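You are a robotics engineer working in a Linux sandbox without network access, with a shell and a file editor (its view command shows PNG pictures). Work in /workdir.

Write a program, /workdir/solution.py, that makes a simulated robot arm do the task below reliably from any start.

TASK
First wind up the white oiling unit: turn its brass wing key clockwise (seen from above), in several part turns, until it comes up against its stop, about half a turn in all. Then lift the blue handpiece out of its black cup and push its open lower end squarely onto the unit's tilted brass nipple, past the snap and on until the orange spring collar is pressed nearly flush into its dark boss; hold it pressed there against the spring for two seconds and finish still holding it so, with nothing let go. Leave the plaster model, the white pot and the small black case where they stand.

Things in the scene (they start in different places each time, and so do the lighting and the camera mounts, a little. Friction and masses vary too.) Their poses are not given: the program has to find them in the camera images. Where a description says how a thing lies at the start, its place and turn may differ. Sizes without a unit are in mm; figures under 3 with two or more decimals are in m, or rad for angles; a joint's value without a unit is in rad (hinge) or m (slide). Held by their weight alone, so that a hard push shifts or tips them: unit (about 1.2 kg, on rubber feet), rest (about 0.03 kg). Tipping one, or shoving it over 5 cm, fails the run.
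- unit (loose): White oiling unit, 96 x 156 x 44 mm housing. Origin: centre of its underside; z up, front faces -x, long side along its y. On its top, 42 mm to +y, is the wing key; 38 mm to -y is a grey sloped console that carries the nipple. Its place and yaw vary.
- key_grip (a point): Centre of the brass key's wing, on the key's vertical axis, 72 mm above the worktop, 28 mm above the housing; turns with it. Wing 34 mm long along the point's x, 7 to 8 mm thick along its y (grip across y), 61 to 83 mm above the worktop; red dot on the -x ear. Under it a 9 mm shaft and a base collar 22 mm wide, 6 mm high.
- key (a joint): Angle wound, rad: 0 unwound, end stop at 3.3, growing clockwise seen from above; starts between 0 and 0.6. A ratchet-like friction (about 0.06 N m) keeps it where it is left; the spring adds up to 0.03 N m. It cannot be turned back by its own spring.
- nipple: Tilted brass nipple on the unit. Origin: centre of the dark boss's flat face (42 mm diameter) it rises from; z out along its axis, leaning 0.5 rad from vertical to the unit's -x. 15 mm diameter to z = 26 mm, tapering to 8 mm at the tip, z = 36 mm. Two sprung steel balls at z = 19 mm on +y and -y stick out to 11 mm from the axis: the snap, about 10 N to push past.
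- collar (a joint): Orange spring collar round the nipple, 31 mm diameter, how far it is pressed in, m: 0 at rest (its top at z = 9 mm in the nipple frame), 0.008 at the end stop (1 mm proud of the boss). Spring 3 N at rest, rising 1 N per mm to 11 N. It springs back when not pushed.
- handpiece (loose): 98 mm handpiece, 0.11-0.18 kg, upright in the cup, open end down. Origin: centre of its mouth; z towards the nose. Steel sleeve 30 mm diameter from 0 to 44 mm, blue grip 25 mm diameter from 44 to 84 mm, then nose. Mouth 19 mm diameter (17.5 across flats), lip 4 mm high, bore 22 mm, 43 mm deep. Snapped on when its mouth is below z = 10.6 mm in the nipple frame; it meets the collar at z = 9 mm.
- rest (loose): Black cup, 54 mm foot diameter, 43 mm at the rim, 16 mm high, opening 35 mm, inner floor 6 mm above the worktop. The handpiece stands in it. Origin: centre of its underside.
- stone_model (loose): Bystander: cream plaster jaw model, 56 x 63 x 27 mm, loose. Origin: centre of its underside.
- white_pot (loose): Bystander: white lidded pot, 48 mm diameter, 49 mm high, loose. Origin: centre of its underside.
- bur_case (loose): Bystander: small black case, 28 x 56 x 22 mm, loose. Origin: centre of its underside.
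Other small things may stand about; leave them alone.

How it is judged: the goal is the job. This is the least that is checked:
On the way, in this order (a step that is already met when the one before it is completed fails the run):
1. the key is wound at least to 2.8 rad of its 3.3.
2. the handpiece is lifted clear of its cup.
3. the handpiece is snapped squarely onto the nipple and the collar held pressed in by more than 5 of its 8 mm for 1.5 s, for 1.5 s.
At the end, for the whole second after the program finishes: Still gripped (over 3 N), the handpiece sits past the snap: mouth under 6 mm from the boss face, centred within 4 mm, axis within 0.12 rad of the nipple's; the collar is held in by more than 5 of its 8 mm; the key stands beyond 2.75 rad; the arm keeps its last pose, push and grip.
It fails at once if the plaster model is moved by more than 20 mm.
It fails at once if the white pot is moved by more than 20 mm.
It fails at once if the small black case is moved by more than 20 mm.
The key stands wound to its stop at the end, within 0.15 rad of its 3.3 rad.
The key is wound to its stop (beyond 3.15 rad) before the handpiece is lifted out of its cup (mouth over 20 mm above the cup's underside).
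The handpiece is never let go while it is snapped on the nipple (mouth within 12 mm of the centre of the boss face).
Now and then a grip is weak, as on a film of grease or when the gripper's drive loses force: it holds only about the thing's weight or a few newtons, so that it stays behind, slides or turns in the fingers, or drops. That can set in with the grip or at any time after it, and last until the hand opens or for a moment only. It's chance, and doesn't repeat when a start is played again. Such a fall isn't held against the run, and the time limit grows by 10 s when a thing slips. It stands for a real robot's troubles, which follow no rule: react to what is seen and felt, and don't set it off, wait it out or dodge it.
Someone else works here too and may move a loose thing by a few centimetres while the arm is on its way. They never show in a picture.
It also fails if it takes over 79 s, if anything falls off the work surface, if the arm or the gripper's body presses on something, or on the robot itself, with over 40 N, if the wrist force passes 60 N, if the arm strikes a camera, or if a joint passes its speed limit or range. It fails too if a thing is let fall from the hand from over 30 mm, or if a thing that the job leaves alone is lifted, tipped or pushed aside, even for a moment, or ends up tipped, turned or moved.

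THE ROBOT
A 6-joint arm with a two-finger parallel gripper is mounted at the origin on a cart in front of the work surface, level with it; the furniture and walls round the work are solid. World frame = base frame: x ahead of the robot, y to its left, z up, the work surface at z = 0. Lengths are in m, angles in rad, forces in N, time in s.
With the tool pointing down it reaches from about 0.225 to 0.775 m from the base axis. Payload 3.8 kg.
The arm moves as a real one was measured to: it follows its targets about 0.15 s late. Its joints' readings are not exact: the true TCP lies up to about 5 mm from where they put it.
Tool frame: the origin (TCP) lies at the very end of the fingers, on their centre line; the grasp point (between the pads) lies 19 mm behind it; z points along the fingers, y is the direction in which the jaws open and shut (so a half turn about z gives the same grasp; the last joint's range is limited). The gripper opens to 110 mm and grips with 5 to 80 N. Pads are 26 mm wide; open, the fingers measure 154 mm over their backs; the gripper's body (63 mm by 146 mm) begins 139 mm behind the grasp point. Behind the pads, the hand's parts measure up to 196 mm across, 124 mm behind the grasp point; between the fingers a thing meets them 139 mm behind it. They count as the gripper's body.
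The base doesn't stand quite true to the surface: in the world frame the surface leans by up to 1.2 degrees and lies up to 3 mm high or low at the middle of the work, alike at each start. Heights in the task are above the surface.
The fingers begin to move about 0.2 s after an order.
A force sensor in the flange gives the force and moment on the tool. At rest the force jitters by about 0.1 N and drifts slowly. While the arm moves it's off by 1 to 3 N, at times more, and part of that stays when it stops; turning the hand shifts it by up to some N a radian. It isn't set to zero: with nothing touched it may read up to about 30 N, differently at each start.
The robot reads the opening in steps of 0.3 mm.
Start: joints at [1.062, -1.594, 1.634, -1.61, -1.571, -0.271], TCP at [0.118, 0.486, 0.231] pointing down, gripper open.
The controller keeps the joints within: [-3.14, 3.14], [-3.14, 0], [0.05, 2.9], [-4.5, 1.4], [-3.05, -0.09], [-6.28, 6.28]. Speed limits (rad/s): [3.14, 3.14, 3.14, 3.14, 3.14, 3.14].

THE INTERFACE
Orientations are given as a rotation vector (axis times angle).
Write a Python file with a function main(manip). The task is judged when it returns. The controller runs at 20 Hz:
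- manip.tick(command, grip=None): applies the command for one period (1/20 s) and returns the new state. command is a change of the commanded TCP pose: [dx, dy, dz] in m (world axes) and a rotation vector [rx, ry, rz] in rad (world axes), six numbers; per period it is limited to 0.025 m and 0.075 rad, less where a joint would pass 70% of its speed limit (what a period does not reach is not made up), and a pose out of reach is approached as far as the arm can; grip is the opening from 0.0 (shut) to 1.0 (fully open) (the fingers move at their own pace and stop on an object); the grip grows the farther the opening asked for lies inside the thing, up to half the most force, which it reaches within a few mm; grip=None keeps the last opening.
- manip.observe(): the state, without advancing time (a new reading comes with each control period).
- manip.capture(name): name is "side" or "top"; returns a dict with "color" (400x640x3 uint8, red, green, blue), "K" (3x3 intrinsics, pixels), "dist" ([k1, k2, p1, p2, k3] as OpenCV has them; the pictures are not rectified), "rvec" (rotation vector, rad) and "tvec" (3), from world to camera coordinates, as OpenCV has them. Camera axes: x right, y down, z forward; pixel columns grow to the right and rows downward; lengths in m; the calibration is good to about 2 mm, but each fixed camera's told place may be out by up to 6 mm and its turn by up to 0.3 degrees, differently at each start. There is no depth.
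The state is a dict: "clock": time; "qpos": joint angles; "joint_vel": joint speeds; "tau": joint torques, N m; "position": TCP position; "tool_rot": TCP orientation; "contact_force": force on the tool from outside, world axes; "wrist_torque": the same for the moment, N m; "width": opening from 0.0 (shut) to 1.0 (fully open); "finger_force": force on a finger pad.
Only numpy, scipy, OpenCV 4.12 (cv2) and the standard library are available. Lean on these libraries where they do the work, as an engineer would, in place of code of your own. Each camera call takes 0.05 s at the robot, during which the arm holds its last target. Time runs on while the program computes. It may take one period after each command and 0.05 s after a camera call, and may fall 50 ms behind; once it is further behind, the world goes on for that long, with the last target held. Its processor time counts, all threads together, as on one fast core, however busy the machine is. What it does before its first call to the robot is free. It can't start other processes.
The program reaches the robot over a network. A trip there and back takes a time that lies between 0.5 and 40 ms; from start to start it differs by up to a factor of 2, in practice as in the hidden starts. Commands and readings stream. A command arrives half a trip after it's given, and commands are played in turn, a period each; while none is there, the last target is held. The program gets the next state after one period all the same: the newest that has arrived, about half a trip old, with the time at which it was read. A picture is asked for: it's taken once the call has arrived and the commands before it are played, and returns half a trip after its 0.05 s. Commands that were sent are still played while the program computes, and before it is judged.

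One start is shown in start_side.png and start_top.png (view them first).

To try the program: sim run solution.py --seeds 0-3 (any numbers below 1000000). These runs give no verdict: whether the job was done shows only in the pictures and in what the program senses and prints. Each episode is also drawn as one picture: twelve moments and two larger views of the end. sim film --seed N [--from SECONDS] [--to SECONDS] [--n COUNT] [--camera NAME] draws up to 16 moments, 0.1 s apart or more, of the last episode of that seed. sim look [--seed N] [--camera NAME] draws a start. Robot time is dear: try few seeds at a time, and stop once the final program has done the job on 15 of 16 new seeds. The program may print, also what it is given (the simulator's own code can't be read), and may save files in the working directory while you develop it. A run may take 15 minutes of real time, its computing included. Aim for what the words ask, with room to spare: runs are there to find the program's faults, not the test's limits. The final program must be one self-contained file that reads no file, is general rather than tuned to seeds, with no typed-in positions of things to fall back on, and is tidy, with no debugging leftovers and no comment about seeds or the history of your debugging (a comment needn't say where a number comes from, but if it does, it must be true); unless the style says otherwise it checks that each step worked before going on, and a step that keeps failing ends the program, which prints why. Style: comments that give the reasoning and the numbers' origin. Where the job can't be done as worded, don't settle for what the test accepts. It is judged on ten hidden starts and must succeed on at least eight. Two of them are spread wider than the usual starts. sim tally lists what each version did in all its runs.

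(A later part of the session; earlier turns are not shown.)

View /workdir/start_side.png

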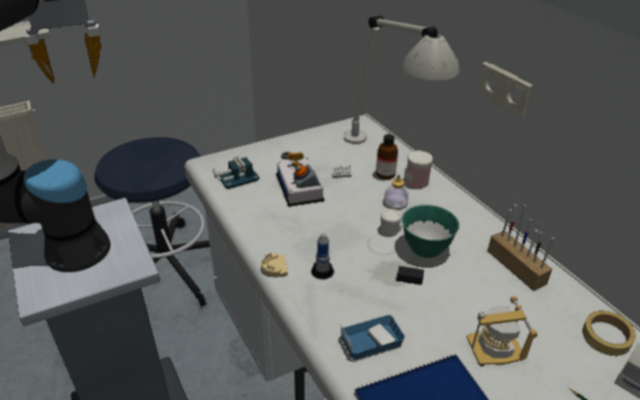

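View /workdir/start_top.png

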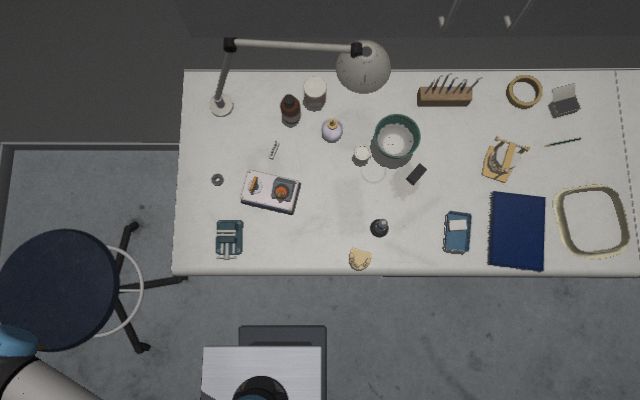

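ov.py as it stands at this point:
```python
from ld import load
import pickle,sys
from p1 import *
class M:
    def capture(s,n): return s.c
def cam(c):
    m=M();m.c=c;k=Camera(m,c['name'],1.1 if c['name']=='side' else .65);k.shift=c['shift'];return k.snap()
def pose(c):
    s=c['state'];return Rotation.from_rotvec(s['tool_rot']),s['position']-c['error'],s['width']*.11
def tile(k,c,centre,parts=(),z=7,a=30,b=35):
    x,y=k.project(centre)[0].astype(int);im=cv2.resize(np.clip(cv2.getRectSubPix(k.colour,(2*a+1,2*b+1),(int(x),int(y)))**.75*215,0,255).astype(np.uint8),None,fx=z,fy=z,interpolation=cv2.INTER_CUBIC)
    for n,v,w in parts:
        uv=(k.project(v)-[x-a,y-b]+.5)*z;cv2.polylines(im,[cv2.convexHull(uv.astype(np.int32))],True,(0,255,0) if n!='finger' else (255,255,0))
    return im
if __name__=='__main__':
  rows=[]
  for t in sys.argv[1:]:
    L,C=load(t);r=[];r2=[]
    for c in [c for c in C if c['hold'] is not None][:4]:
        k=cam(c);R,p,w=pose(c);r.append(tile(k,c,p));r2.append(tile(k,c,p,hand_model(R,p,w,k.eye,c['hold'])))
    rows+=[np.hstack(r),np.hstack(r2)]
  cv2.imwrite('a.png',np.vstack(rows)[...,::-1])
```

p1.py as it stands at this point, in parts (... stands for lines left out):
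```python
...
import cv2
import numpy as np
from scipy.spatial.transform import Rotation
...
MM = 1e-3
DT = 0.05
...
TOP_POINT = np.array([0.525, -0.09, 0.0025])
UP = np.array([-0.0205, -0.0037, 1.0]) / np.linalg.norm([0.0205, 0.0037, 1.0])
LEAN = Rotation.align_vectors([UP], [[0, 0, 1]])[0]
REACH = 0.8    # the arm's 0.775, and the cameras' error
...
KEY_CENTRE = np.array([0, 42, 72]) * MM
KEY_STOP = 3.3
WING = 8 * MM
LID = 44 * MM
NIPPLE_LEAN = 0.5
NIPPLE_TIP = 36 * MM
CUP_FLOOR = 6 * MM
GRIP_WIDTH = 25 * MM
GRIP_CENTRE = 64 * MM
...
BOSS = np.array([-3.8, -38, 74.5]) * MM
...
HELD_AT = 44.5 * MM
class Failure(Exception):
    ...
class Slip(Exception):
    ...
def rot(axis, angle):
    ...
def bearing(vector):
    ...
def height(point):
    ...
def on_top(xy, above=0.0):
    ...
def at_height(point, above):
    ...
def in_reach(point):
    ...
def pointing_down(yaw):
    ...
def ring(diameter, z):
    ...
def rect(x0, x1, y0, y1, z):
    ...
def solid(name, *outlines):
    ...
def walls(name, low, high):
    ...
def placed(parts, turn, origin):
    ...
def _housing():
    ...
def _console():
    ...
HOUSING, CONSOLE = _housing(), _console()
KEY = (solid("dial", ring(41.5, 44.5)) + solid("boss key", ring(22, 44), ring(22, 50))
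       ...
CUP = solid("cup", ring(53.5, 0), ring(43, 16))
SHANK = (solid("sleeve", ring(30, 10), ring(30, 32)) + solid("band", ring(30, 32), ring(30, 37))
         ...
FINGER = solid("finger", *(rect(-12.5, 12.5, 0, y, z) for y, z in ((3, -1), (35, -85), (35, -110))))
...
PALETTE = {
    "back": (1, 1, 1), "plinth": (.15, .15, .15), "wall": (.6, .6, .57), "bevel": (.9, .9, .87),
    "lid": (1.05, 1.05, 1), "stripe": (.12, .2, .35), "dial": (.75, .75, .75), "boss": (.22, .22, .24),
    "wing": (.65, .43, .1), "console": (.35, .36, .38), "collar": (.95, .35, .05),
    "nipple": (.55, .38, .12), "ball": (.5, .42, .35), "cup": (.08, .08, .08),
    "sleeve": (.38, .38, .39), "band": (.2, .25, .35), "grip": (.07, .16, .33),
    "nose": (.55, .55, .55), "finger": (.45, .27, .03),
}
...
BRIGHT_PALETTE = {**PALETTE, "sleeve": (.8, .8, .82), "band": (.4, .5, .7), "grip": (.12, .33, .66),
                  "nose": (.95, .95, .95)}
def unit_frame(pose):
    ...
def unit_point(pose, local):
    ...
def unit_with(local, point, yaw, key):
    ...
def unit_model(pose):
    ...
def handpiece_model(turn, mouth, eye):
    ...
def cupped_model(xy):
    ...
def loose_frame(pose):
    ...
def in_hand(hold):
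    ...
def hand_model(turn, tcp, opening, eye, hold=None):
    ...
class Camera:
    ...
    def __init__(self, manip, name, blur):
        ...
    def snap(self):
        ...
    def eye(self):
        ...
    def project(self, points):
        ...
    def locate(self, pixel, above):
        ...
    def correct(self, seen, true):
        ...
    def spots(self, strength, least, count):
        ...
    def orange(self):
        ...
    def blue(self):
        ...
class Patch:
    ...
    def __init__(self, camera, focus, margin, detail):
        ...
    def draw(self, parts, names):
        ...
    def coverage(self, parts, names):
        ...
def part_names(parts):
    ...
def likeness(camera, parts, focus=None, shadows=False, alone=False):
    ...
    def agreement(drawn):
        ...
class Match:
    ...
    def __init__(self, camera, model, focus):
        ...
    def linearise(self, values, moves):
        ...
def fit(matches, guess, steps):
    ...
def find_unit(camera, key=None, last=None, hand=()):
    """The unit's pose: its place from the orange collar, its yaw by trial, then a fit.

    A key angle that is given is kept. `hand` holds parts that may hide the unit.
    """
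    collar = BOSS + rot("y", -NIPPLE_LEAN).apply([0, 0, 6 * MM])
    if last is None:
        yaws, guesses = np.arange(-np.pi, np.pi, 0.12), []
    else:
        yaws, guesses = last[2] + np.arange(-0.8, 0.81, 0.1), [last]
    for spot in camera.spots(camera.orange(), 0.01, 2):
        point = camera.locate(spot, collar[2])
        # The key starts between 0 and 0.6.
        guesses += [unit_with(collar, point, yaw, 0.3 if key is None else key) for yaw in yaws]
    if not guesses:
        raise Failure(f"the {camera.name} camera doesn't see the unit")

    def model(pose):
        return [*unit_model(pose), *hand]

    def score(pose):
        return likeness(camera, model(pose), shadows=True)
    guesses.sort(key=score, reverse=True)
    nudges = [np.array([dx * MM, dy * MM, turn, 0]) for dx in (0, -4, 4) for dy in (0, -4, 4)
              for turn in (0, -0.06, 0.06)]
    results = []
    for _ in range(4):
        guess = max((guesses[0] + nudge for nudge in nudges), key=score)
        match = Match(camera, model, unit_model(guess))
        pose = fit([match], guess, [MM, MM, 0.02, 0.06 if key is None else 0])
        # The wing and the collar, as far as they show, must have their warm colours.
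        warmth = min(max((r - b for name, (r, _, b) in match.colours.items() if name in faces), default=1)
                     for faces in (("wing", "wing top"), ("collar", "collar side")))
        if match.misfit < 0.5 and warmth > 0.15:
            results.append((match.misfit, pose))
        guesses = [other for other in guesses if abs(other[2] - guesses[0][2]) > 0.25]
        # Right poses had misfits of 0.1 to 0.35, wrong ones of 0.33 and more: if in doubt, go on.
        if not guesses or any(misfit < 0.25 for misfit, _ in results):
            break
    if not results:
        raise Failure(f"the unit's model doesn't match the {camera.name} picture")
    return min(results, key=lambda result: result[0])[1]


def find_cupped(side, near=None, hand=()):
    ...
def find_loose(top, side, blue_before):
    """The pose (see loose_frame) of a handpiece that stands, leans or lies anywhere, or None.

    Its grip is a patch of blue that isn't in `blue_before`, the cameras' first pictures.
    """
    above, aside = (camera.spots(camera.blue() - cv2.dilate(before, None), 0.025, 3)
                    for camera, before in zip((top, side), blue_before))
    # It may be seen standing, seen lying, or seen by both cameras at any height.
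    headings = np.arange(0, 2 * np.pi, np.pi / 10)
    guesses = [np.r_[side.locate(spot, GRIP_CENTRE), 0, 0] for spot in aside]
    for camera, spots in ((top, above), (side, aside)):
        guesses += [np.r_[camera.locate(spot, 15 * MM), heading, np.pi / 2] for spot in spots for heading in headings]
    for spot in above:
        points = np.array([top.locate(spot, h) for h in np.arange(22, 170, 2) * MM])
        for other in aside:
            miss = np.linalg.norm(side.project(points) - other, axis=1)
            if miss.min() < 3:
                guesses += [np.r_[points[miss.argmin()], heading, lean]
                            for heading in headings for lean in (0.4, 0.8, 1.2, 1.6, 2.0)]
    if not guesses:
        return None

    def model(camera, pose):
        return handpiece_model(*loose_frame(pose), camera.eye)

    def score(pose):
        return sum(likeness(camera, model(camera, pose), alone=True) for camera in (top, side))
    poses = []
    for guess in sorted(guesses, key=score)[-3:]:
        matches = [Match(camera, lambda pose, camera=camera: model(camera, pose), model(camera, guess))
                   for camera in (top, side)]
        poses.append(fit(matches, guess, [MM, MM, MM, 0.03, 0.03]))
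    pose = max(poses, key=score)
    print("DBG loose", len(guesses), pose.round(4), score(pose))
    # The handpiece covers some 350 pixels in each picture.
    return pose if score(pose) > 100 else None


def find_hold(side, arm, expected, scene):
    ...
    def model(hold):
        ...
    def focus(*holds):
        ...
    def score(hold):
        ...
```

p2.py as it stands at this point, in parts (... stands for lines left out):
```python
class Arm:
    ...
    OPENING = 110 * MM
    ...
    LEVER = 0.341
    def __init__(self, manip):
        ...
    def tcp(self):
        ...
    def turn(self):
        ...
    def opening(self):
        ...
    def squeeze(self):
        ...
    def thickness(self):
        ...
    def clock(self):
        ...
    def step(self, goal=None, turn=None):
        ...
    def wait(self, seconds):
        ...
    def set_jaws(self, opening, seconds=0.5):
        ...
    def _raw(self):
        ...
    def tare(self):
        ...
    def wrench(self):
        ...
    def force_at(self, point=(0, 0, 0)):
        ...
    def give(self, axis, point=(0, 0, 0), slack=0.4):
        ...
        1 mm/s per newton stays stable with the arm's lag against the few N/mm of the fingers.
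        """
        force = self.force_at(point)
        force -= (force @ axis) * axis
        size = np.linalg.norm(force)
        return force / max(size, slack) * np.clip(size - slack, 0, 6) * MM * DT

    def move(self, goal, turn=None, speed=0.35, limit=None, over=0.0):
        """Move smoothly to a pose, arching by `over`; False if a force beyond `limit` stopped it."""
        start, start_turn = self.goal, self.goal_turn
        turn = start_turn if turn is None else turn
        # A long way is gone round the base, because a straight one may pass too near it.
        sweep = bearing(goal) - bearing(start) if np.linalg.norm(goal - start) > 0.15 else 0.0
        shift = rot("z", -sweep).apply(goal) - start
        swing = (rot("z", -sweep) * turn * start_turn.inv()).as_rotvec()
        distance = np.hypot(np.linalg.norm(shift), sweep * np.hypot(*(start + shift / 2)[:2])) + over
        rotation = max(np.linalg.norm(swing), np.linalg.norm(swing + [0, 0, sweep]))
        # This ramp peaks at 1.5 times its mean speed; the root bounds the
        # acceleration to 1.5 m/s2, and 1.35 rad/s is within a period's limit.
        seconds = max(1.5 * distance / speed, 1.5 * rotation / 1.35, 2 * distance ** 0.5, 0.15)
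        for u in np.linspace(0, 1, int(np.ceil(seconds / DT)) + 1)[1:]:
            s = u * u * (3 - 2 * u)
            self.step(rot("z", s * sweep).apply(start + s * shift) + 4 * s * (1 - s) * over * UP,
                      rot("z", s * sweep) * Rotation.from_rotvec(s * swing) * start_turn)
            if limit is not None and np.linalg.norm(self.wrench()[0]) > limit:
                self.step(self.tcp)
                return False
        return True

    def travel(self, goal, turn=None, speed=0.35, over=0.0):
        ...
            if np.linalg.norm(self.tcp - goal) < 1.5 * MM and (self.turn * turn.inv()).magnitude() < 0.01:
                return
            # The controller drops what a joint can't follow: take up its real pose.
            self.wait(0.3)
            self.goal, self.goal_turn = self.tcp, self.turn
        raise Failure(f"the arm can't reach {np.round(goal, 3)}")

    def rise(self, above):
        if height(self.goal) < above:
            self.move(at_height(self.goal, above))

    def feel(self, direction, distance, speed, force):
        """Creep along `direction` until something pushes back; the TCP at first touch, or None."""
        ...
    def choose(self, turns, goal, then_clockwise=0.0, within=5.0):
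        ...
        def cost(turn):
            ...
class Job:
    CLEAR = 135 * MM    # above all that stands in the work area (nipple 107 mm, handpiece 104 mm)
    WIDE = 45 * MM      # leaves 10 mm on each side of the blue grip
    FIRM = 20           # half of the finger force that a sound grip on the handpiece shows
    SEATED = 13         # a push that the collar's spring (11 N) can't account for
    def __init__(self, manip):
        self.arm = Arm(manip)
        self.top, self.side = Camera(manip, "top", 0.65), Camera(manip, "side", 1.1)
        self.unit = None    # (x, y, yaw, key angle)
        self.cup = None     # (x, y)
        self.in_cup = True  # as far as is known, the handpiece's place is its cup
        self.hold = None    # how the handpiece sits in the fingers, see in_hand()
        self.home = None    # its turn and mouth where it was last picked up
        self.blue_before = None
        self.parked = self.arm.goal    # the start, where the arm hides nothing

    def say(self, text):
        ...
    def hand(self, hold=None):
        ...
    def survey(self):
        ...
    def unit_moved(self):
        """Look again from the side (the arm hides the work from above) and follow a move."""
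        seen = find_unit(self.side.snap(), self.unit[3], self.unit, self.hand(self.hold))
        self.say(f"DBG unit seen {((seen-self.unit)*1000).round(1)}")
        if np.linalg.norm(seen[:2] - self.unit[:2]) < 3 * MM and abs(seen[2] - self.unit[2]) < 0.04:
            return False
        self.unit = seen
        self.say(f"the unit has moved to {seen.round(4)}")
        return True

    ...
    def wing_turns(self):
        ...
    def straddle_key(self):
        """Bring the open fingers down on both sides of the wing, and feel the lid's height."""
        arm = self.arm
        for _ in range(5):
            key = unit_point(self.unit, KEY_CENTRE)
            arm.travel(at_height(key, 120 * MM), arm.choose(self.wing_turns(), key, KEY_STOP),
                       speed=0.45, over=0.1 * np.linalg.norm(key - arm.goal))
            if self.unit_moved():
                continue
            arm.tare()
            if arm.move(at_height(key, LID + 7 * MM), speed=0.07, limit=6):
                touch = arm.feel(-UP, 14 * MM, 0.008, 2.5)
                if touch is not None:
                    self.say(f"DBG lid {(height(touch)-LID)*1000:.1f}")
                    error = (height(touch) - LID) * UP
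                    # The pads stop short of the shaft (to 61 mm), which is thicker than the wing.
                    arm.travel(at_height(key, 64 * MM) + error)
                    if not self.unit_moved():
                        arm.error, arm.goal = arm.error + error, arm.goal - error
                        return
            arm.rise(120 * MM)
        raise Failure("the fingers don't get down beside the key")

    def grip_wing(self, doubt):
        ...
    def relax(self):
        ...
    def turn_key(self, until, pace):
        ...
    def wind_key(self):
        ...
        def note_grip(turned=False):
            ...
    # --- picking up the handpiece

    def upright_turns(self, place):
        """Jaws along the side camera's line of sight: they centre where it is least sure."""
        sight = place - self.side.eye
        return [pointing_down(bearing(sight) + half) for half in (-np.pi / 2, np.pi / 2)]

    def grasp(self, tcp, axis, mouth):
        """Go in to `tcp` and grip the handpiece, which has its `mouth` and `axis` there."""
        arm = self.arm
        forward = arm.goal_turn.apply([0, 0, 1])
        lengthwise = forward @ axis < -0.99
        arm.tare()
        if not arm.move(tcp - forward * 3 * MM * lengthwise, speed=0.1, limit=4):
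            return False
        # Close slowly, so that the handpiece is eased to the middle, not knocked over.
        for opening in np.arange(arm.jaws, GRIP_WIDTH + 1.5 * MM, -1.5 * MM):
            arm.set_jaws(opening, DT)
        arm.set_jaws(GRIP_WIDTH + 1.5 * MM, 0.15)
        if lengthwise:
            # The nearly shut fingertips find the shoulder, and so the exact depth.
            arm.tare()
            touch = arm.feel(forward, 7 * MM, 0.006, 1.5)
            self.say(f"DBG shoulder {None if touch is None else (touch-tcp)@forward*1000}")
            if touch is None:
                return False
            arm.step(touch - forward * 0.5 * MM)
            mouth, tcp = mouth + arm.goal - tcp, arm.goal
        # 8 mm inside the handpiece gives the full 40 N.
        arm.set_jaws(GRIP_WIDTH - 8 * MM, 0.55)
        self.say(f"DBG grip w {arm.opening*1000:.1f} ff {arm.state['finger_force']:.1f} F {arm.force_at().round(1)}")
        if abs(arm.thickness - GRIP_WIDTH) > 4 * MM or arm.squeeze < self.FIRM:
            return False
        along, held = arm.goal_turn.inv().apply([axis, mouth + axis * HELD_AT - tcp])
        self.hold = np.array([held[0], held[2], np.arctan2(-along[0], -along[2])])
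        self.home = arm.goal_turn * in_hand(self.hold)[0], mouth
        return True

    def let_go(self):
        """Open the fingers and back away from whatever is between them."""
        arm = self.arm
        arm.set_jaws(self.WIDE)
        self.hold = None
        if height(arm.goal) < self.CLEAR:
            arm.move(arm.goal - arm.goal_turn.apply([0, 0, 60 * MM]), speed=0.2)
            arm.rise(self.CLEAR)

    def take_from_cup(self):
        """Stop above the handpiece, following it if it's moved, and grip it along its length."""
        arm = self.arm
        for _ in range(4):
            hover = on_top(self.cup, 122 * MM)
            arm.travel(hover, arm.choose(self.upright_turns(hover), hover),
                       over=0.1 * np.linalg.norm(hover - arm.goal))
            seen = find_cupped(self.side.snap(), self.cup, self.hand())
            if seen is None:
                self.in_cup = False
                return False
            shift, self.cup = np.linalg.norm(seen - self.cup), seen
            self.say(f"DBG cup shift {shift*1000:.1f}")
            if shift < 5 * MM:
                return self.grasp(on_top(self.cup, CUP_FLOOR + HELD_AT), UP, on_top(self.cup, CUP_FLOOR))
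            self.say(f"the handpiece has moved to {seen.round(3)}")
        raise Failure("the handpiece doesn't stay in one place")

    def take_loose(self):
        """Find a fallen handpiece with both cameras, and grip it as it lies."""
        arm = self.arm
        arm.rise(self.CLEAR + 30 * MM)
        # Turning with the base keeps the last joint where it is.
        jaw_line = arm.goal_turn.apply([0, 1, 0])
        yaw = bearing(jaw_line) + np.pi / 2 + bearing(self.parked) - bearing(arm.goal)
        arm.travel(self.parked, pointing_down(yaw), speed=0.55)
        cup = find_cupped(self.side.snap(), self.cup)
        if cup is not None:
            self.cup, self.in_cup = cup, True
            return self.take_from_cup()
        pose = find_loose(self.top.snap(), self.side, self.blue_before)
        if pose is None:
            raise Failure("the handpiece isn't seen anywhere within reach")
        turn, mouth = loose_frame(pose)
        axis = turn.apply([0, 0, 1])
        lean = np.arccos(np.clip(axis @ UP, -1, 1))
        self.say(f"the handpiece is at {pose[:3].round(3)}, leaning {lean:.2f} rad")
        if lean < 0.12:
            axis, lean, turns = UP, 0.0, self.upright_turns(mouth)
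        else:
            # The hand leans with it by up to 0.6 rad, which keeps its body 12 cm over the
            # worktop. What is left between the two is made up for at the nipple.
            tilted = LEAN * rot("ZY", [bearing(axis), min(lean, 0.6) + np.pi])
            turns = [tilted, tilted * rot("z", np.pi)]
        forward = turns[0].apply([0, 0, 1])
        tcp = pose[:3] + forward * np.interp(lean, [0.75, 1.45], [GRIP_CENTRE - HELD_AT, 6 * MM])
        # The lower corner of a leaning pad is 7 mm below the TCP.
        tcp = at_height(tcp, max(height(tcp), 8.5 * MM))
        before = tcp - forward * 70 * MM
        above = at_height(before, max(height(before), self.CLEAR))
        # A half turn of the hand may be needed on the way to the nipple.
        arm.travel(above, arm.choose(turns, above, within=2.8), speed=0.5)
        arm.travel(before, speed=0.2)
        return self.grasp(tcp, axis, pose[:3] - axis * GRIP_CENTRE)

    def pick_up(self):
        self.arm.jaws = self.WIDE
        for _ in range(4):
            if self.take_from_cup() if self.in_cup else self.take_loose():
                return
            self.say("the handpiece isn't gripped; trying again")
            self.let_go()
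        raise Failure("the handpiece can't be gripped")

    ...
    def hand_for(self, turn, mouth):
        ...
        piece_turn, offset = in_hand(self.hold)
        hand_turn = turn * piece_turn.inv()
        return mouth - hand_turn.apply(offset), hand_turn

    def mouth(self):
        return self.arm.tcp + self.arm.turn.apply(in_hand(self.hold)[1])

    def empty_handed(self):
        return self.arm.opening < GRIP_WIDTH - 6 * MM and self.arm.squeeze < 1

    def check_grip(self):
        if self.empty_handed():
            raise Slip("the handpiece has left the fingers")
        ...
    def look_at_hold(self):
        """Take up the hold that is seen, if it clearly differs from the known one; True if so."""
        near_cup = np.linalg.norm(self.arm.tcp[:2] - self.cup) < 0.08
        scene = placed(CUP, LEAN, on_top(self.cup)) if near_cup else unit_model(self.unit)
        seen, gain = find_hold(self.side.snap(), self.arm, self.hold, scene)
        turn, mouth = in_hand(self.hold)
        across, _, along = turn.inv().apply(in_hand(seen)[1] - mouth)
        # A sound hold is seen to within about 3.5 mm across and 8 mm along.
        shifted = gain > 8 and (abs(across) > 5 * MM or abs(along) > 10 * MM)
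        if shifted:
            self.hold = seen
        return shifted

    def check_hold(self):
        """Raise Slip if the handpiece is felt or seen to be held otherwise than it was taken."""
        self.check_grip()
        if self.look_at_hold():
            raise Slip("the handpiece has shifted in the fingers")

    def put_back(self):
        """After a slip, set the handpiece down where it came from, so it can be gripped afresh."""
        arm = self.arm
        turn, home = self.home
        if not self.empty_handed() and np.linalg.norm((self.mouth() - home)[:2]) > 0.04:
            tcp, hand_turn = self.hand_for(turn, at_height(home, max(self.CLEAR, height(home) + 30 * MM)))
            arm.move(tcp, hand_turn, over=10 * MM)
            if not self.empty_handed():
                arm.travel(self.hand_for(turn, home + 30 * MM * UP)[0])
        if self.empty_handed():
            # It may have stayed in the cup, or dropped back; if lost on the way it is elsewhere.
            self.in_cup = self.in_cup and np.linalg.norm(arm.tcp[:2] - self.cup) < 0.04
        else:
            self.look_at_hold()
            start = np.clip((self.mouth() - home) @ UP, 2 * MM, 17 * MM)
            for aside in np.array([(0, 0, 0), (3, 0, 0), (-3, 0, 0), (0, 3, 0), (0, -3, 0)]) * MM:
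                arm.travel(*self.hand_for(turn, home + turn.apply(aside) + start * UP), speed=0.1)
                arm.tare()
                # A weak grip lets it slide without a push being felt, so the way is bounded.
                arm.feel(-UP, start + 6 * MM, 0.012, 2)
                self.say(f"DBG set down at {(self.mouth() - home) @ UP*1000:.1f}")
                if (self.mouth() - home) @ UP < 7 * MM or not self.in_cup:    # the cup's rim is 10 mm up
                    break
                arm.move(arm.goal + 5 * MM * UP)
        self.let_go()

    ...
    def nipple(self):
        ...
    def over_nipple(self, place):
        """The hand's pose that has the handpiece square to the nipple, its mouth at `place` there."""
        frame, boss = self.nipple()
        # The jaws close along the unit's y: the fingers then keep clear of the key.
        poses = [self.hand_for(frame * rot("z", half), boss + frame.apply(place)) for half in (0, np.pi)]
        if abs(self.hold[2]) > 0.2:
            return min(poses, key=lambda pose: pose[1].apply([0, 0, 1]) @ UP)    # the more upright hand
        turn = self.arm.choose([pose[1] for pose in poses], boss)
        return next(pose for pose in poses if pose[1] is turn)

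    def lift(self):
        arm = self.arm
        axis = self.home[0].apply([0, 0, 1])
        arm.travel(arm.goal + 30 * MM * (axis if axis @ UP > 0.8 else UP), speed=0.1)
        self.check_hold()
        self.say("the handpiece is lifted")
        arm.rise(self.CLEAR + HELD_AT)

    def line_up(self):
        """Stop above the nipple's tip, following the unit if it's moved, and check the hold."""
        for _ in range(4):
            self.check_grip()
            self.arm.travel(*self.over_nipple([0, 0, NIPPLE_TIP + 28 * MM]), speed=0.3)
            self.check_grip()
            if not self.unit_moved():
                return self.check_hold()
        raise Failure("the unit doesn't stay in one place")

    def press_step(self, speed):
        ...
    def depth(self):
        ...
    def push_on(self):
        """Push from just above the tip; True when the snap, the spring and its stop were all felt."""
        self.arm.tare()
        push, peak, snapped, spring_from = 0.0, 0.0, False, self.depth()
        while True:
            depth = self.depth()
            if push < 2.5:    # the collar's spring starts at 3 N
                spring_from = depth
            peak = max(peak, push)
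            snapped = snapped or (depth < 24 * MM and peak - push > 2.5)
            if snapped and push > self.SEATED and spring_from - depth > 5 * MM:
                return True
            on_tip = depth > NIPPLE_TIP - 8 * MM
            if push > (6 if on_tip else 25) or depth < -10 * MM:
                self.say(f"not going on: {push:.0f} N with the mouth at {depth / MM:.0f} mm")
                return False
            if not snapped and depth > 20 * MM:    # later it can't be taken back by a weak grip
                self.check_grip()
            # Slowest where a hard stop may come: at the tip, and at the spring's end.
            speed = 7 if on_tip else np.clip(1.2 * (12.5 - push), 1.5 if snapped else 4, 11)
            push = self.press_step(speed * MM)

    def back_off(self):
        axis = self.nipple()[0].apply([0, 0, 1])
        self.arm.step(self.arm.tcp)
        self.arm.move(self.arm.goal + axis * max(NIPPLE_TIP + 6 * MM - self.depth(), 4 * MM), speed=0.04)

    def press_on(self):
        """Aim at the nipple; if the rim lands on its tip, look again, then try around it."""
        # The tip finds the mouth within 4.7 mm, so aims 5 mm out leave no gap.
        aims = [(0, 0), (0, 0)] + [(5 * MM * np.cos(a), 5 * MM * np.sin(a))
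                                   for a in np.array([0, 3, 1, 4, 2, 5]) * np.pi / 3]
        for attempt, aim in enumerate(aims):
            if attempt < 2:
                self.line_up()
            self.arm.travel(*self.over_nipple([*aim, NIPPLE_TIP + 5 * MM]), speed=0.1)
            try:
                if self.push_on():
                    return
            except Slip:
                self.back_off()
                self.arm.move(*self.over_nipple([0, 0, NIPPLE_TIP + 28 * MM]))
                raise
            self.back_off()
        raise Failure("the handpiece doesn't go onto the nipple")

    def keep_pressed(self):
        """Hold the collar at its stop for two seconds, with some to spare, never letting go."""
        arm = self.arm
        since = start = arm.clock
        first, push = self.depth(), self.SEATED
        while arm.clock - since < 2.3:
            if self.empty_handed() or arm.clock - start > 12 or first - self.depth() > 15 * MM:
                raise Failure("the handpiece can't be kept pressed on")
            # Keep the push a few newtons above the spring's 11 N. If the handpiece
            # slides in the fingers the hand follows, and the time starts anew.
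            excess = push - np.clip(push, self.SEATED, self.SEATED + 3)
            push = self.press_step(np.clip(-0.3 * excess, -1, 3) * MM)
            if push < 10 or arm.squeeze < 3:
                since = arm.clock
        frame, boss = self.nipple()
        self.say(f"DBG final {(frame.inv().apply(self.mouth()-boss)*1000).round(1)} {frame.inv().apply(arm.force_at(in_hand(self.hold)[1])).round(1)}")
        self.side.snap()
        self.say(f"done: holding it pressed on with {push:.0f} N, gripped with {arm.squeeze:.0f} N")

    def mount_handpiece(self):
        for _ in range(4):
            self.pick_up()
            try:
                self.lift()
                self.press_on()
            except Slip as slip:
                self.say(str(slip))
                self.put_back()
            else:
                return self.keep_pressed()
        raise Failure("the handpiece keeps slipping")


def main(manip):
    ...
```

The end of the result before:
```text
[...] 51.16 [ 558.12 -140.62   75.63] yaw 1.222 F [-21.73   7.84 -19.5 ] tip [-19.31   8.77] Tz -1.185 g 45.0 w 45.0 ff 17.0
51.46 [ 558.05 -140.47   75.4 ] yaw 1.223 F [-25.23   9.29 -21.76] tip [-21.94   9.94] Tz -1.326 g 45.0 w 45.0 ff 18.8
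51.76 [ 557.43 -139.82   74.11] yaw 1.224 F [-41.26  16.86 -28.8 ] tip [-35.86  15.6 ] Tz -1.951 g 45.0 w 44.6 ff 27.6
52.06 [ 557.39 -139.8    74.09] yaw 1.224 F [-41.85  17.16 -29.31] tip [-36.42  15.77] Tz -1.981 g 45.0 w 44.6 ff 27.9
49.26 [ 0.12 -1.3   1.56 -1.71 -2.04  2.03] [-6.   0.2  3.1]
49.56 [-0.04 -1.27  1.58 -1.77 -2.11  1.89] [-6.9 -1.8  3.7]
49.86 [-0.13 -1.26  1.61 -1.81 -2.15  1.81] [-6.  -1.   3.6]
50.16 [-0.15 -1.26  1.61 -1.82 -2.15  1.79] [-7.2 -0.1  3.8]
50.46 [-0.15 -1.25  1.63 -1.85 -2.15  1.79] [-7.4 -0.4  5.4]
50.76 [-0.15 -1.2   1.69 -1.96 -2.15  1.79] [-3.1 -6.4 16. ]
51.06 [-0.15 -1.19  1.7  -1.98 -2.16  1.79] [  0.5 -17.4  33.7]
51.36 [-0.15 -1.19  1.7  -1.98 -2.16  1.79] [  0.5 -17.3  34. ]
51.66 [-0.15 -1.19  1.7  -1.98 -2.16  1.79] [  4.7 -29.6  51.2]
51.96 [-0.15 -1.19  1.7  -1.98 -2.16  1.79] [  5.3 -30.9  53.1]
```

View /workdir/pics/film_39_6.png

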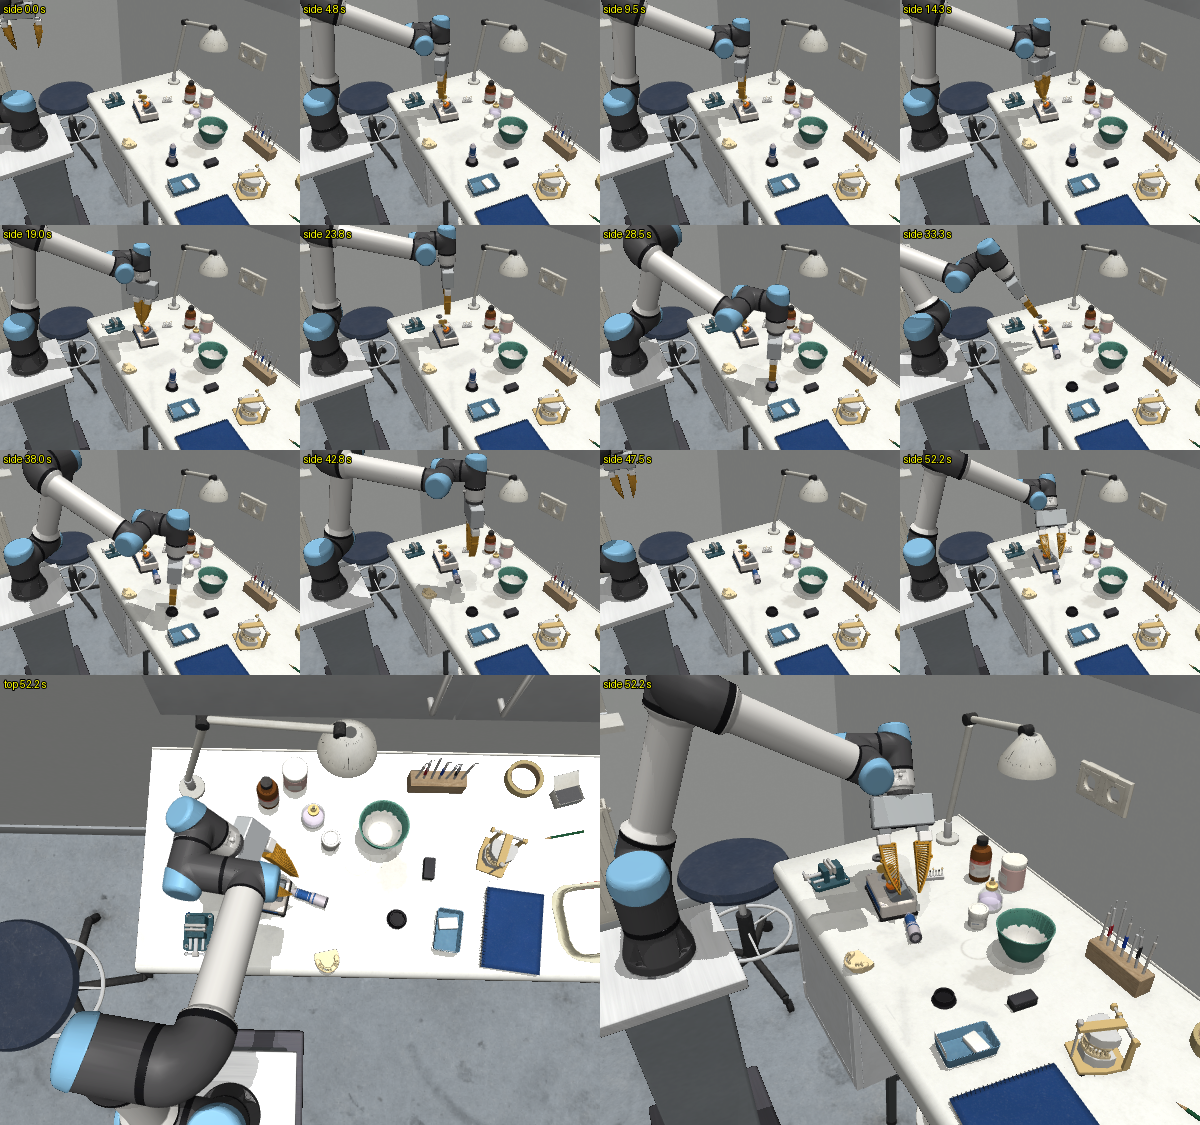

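```bash
cd /workdir; cat > t8.py <<'E'
from ov import *
g=pickle.load(open('d/g0.pkl','rb'));k={n:cam(dict(g[n][0],name=n,shift=np.zeros(3))) for n in('top','side')}
for a,b in(((370,67),(425,58)),((364,48),(427,24)),((295,100),(384,133)),((402,136),(431,212))):
    P=np.array([k['top'].locate(np.array(a,float),h) for h in np.arange(0,.7,.005)]);d=np.linalg.norm(k['side'].project(P)-b,axis=1);print(P[d.argmin()].round(3),d.min())
ims=[]
for t in ('29729',):
    L,C=load(t);c=[c for c in C if c['name']=='top'][-1];top=cam(c);s=cam([c for c in C if c['name']=='side'][-1])
    q=np.array([ 0.5454,-0.1714,0.0181,1.2393,1.5005])
    for kk in(top,s): ims+=[tile(kk,0,q[:3]),tile(kk,0,q[:3],handpiece_model(*loose_frame(q),kk.eye))]
cv2.imwrite('a.png',np.hstack(ims)[...,::-1])
E
python3 t8.py
```

View /workdir/a.png

```text
[ 0.763 -0.253  0.397] 4.077998384710485
[ 0.771 -0.234  0.462] 2.3326415909890503
[ 0.812 -0.075  0.118] 4.573829387097848
[ 0.718 -0.371  0.085] 1.5651107211570483
```

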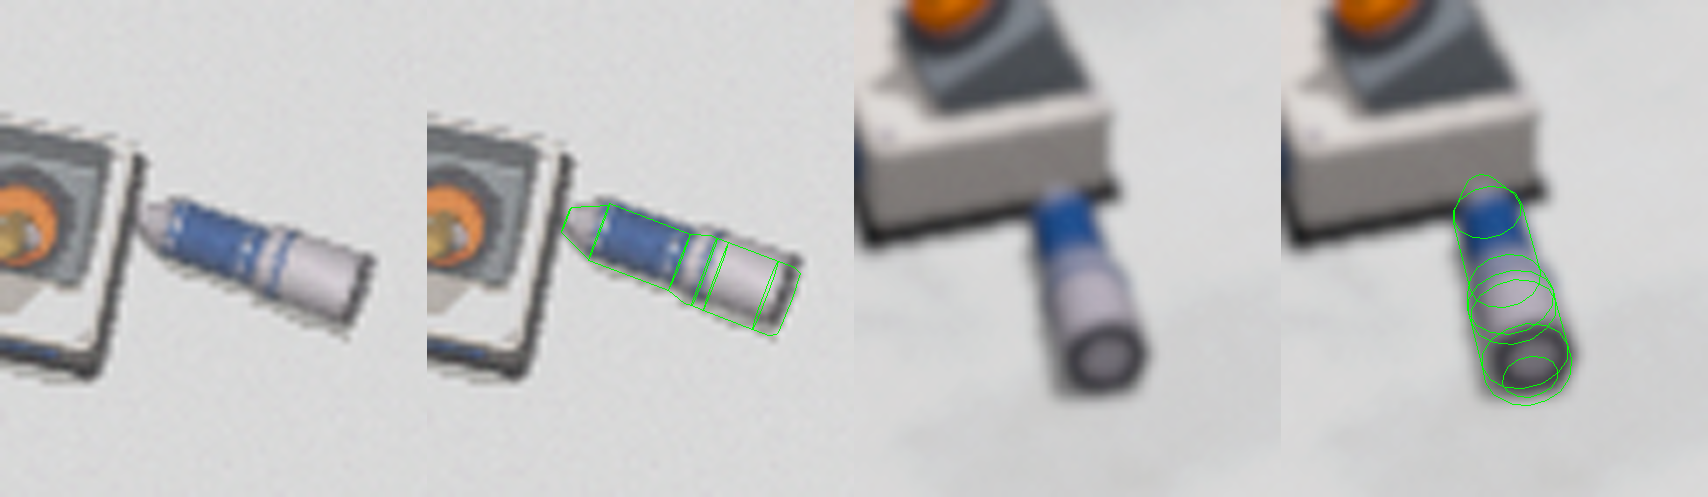

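```bash
cd /workdir; python3 - <<'E'
s=open('p1.py').read()
i=s.index("    poses = []\n    for guess in sorted(guesses, key=score)[-3:]");j=s.index('    print("DBG loose"')
s=s[:i]+'''
    def refine(guess, steps):
        return fit([Match(camera, lambda pose, camera=camera: model(camera, pose), model(camera, guess))
                    for camera in (top, side)], guess, steps)
    pose = max((refine(guess, [MM, MM, MM, 0.03, 0.03]) for guess in sorted(guesses, key=score)[-3:]), key=score)
    if height(pose[:3]) < 23 * MM and abs(pose[4] - np.pi / 2) < 0.2:
        # It lies on the worktop, which fixes its height and lean better than the pictures do.
        pose = refine(np.r_[at_height(pose[:3], 15 * MM), pose[3], np.pi / 2], [MM, MM, 0, 0.03, 0])
'''+s[j:]
open('p1.py','w').write(s)

s=open('p2.py').read()
i=s.index("    def move(self");j=s.index("    def rise(self")
s=s[:i]+'''    def move(self, goal, turn=None, speed=0.35, limit=None):
        """Move smoothly to a pose; False if a force beyond `limit` stopped it."""
        start, start_turn = self.goal, self.goal_turn
        turn = start_turn if turn is None else turn
        sweep, bow = 0.0, np.zeros(3)
        if np.linalg.norm((goal - start)[:2]) > 0.15:
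            # A long way goes round the base, because a straight one may pass too near it.
            # It bows up, and in from the lamp that overhangs the back of the work area.
            sweep = bearing(goal) - bearing(start)
            radius = (np.hypot(*start[:2]) + np.hypot(*goal[:2])) / 2
            bow = 20 * MM * UP - np.clip(radius - 0.5, 0, 0.05) * np.r_[start[:2], 0] / np.hypot(*start[:2])
        shift = rot("z", -sweep).apply(goal) - start
        swing = (rot("z", -sweep) * turn * start_turn.inv()).as_rotvec()
        distance = np.hypot(np.linalg.norm(shift), sweep * np.hypot(*(start + shift / 2)[:2])) + np.linalg.norm(bow)
        rotation = max(np.linalg.norm(swing), np.linalg.norm(swing + [0, 0, sweep]))
        # This ramp peaks at 1.5 times its mean speed; the root bounds the
        # acceleration to 1.5 m/s2, and 1.35 rad/s is within a period's limit.
        seconds = max(1.5 * distance / speed, 1.5 * rotation / 1.35, 2 * distance ** 0.5, 0.15)
        for u in np.linspace(0, 1, int(np.ceil(seconds / DT)) + 1)[1:]:
            s = u * u * (3 - 2 * u)
            self.step(rot("z", s * sweep).apply(start + s * shift + 4 * s * (1 - s) * bow),
                      rot("z", s * sweep) * Rotation.from_rotvec(s * swing) * start_turn)
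            if limit is not None and np.linalg.norm(self.wrench()[0]) > limit:
                self.step(self.tcp)
                return False
        return True

    def travel(self, goal, turn=None, speed=0.35):
        """Move through free space and come to rest there."""
        turn = self.goal_turn if turn is None else turn
        far = np.linalg.norm(goal - self.goal) > 0.1 or (turn * self.goal_turn.inv()).magnitude() > 0.3
        for _ in range(3):
            self.move(goal, turn, speed)
            for _ in range(2):
                self.wait(0.3)
                if np.linalg.norm(self.tcp - goal) < 1.5 * MM and (self.turn * turn.inv()).magnitude() < 0.01:
                    return
            if not far:
                self.step(self.tcp, self.turn)
                raise Failure(f"something is in the way at {np.round(goal, 3)}")
            # On a long move the controller drops what a joint can't follow: take up its real pose.
            self.goal, self.goal_turn = self.tcp, self.turn
        raise Failure(f"the arm can't reach {np.round(goal, 3)}")

'''+s[j:]
s=s.replace('''KEY_STOP),
                       speed=0.45, over=0.1 * np.linalg.norm(key - arm.goal))''','KEY_STOP), speed=0.45)')
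s=s.replace('''hover),
                       over=0.1 * np.linalg.norm(hover - arm.goal))''','hover))')
s=s.replace("arm.move(tcp, hand_turn, over=10 * MM)","arm.move(tcp, hand_turn)").replace("speed=0.55)","speed=0.45)")
i=s.index("        if lean < 0.12:");j=s.index("    def pick_up(")
s=s[:i]+'''        if lean < 0.12:
            axis, lean, slant, turns = UP, 0.0, 0.0, self.upright_turns(mouth)
        else:
            # Up to 0.6 rad the hand leans with it. Beyond, the hand leans only 0.3 rad, which
            # keeps the fingers over the handpiece's own outline and off what lies around.
            # The slant left between the two is made up for at the nipple.
            slant = 0.0 if lean < 0.6 else min(lean - 0.3, 1.3)
            tilted = LEAN * rot("ZY", [bearing(axis), lean - slant + np.pi])
            turns = [tilted, tilted * rot("z", np.pi)]
        forward = turns[0].apply([0, 0, 1])
        # Across it, the fingertips go 8 mm past its axis: their corners stay 3 mm over the worktop.
        tcp = pose[:3] + forward * (8 * MM if slant else GRIP_CENTRE - HELD_AT)
        above = tcp - forward * max((self.CLEAR - 15 * MM - height(tcp)) / -(forward @ UP), 70 * MM)
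        # A half turn of the hand may be needed on the way to the nipple.
        arm.travel(above, arm.choose(turns, above, within=2.8), speed=0.45)
        return self.grasp(tcp, axis, pose[:3] - axis * GRIP_CENTRE, speed=0.05)

'''+s[j:]
s=s.replace("def grasp(self, tcp, axis, mouth):","def grasp(self, tcp, axis, mouth, speed=0.1):").replace("lengthwise, speed=0.1, limit=4","lengthwise, speed=speed, limit=4")
s=s.replace('''            arm.move(arm.goal - arm.goal_turn.apply([0, 0, 60 * MM]), speed=0.2)
''','''            arm.move(arm.goal - arm.goal_turn.apply([0, 0, 70 * MM]), speed=0.2)
''')
s=s.replace("return self.arm.opening < GRIP_WIDTH - 6 * MM and self.arm.squeeze < 1","return self.arm.squeeze < 0.1 or self.arm.thickness < GRIP_WIDTH - 7 * MM")
s=s.replace('''        # A sound hold is seen to within about 3.5 mm across and 8 mm along.
        shifted = gain > 8 and (abs(across) > 5 * MM or abs(along) > 10 * MM)
''','''        # A sound hold is mostly seen to within 3.5 mm across and 8 mm along; where it seems
        # farther off, it fits no better. Sliding out bares so little that it needn't fit better.
        shifted = (gain > 8 and (abs(across) > 5 * MM or abs(along) > 10 * MM)) or (gain > -15 and along < -12 * MM)
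''')
s=s.replace('''        if self.look_at_hold():
''','''        # A slanting hold is only roughly known, so what is seen of it is simply taken up.
        if self.look_at_hold() and not self.slanting():
''')
s=s.replace('''    def empty_handed(self):''','''    def slanting(self):
        return abs(self.taken_pitch) > 0.2

    def empty_handed(self):''')
s=s.replace("        self.home = arm.goal_turn","        self.slanting = abs(self.hold[2]) > 0.2\n        self.home = arm.goal_turn").replace('''    def slanting(self):
        return abs(self.taken_pitch) > 0.2

''','').replace("self.slanting()","self.slanting").replace("        self.blue_before = None","        self.slanting = False    # it was gripped across its axis, not along it\n        self.blue_before = None")
i=s.index("        # The jaws close along the unit's y");j=s.index("    def lift(")
s=s[:i]+'''        mouth = boss + frame.apply(place)
        if self.slanting:
            # The hand stands out from the nipple's axis. Upwards it would lean towards the lamp,
            # so it is swung 0.8 rad about the axis, to pass high over the key.
            return self.hand_for(frame * rot("z", 0.8 + np.pi * (self.hold[2] > 0)), mouth)
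        # The jaws close along the unit's y, so the side camera sees any turning in the fingers.
        poses = [self.hand_for(frame * rot("z", half), mouth) for half in (0, np.pi)]
        turn = self.arm.choose([pose[1] for pose in poses], boss)
        return next(pose for pose in poses if pose[1] is turn)

'''+s[j:]
s=s.replace('''        self.check_hold()
        self.say("the handpiece is lifted")''','''        self.check_grip() if self.slanting else self.check_hold()
        self.say("the handpiece is lifted")''')
s=s.replace('''            snapped = snapped or (depth < 24 * MM and peak - push > 2.5)
''','''            on_tip = depth > NIPPLE_TIP - 8 * MM
            snapped = snapped or (not on_tip and peak - push > 2.5)
''').replace('''                return True
            on_tip = depth > NIPPLE_TIP - 8 * MM
            if push > (6 if''','''                return True
            if push > (7 if''')
i=s.index("    def press_on(");j=s.index("    def keep_pressed(")
s=s[:i]+'''    def press_on(self, search):
        """Aim at the nipple. If it doesn't go on, look and aim again; with `search`, try around too."""
        arm = self.arm
        # The tip finds the mouth within 4.7 mm, so aims 5 mm out leave no gap.
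        aims = [(0, 0), (0, 0)] + [(5 * MM * np.cos(a), 5 * MM * np.sin(a))
                                   for a in np.array([0, 3, 1, 4, 2, 5]) * np.pi / 3] * search
        for attempt, aim in enumerate(aims):
            if attempt < 2:
                self.line_up()
                arm.tare()
            try:
                if arm.move(*self.over_nipple([*aim, NIPPLE_TIP + 5 * MM]), speed=0.04, limit=5):
                    arm.wait(0.2)
                    if self.push_on():
                        return
            except Slip:
                self.back_off(28 * MM)
                raise
            self.back_off(28 * MM if attempt == 0 or attempt == len(aims) - 1 else 5 * MM)
        raise Slip("the handpiece doesn't go on, so it may have shifted in the fingers unseen")

'''+s[j:]
s=s.replace('''    def back_off(self):
''','''    def back_off(self, gap):
        """Draw back along the nipple until the mouth is `gap` above its tip."""
''').replace("max(NIPPLE_TIP + 6 * MM - self.depth(), 4 * MM), speed=0.04)","max(NIPPLE_TIP + gap - self.depth(), 4 * MM), speed=0.06)")
s=s.replace('''        for _ in range(4):
            self.pick_up()''','''        for attempt in range(4):
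            self.pick_up()''').replace("self.press_on()","self.press_on(search=self.slanting or attempt > 0)").replace('"the handpiece keeps slipping"','"the handpiece keeps slipping, or doesn\'t go onto the nipple"')
open('p2.py','w').write(s)
E
python3 - <<'E'
import sys;sys.path.insert(0,'/workdir')
from p1 import *
for p in(1.27,-1.27):
    fr=rot('y',-.5);t=fr*rot('z',.8+np.pi*(p>0))*in_hand([0,0,p])[0].inv();print(-t.apply([0,0,1]))
t,m=in_hand([0,0,0]);print(t.inv().apply(in_hand([0,.017,0])[1]-m))
E
```

```text
[0.44192091 0.68514742 0.57903275]
[0.44192091 0.68514742 0.57903275]
[-2.08189956e-18  0.00000000e+00 -1.70000000e-02]
```

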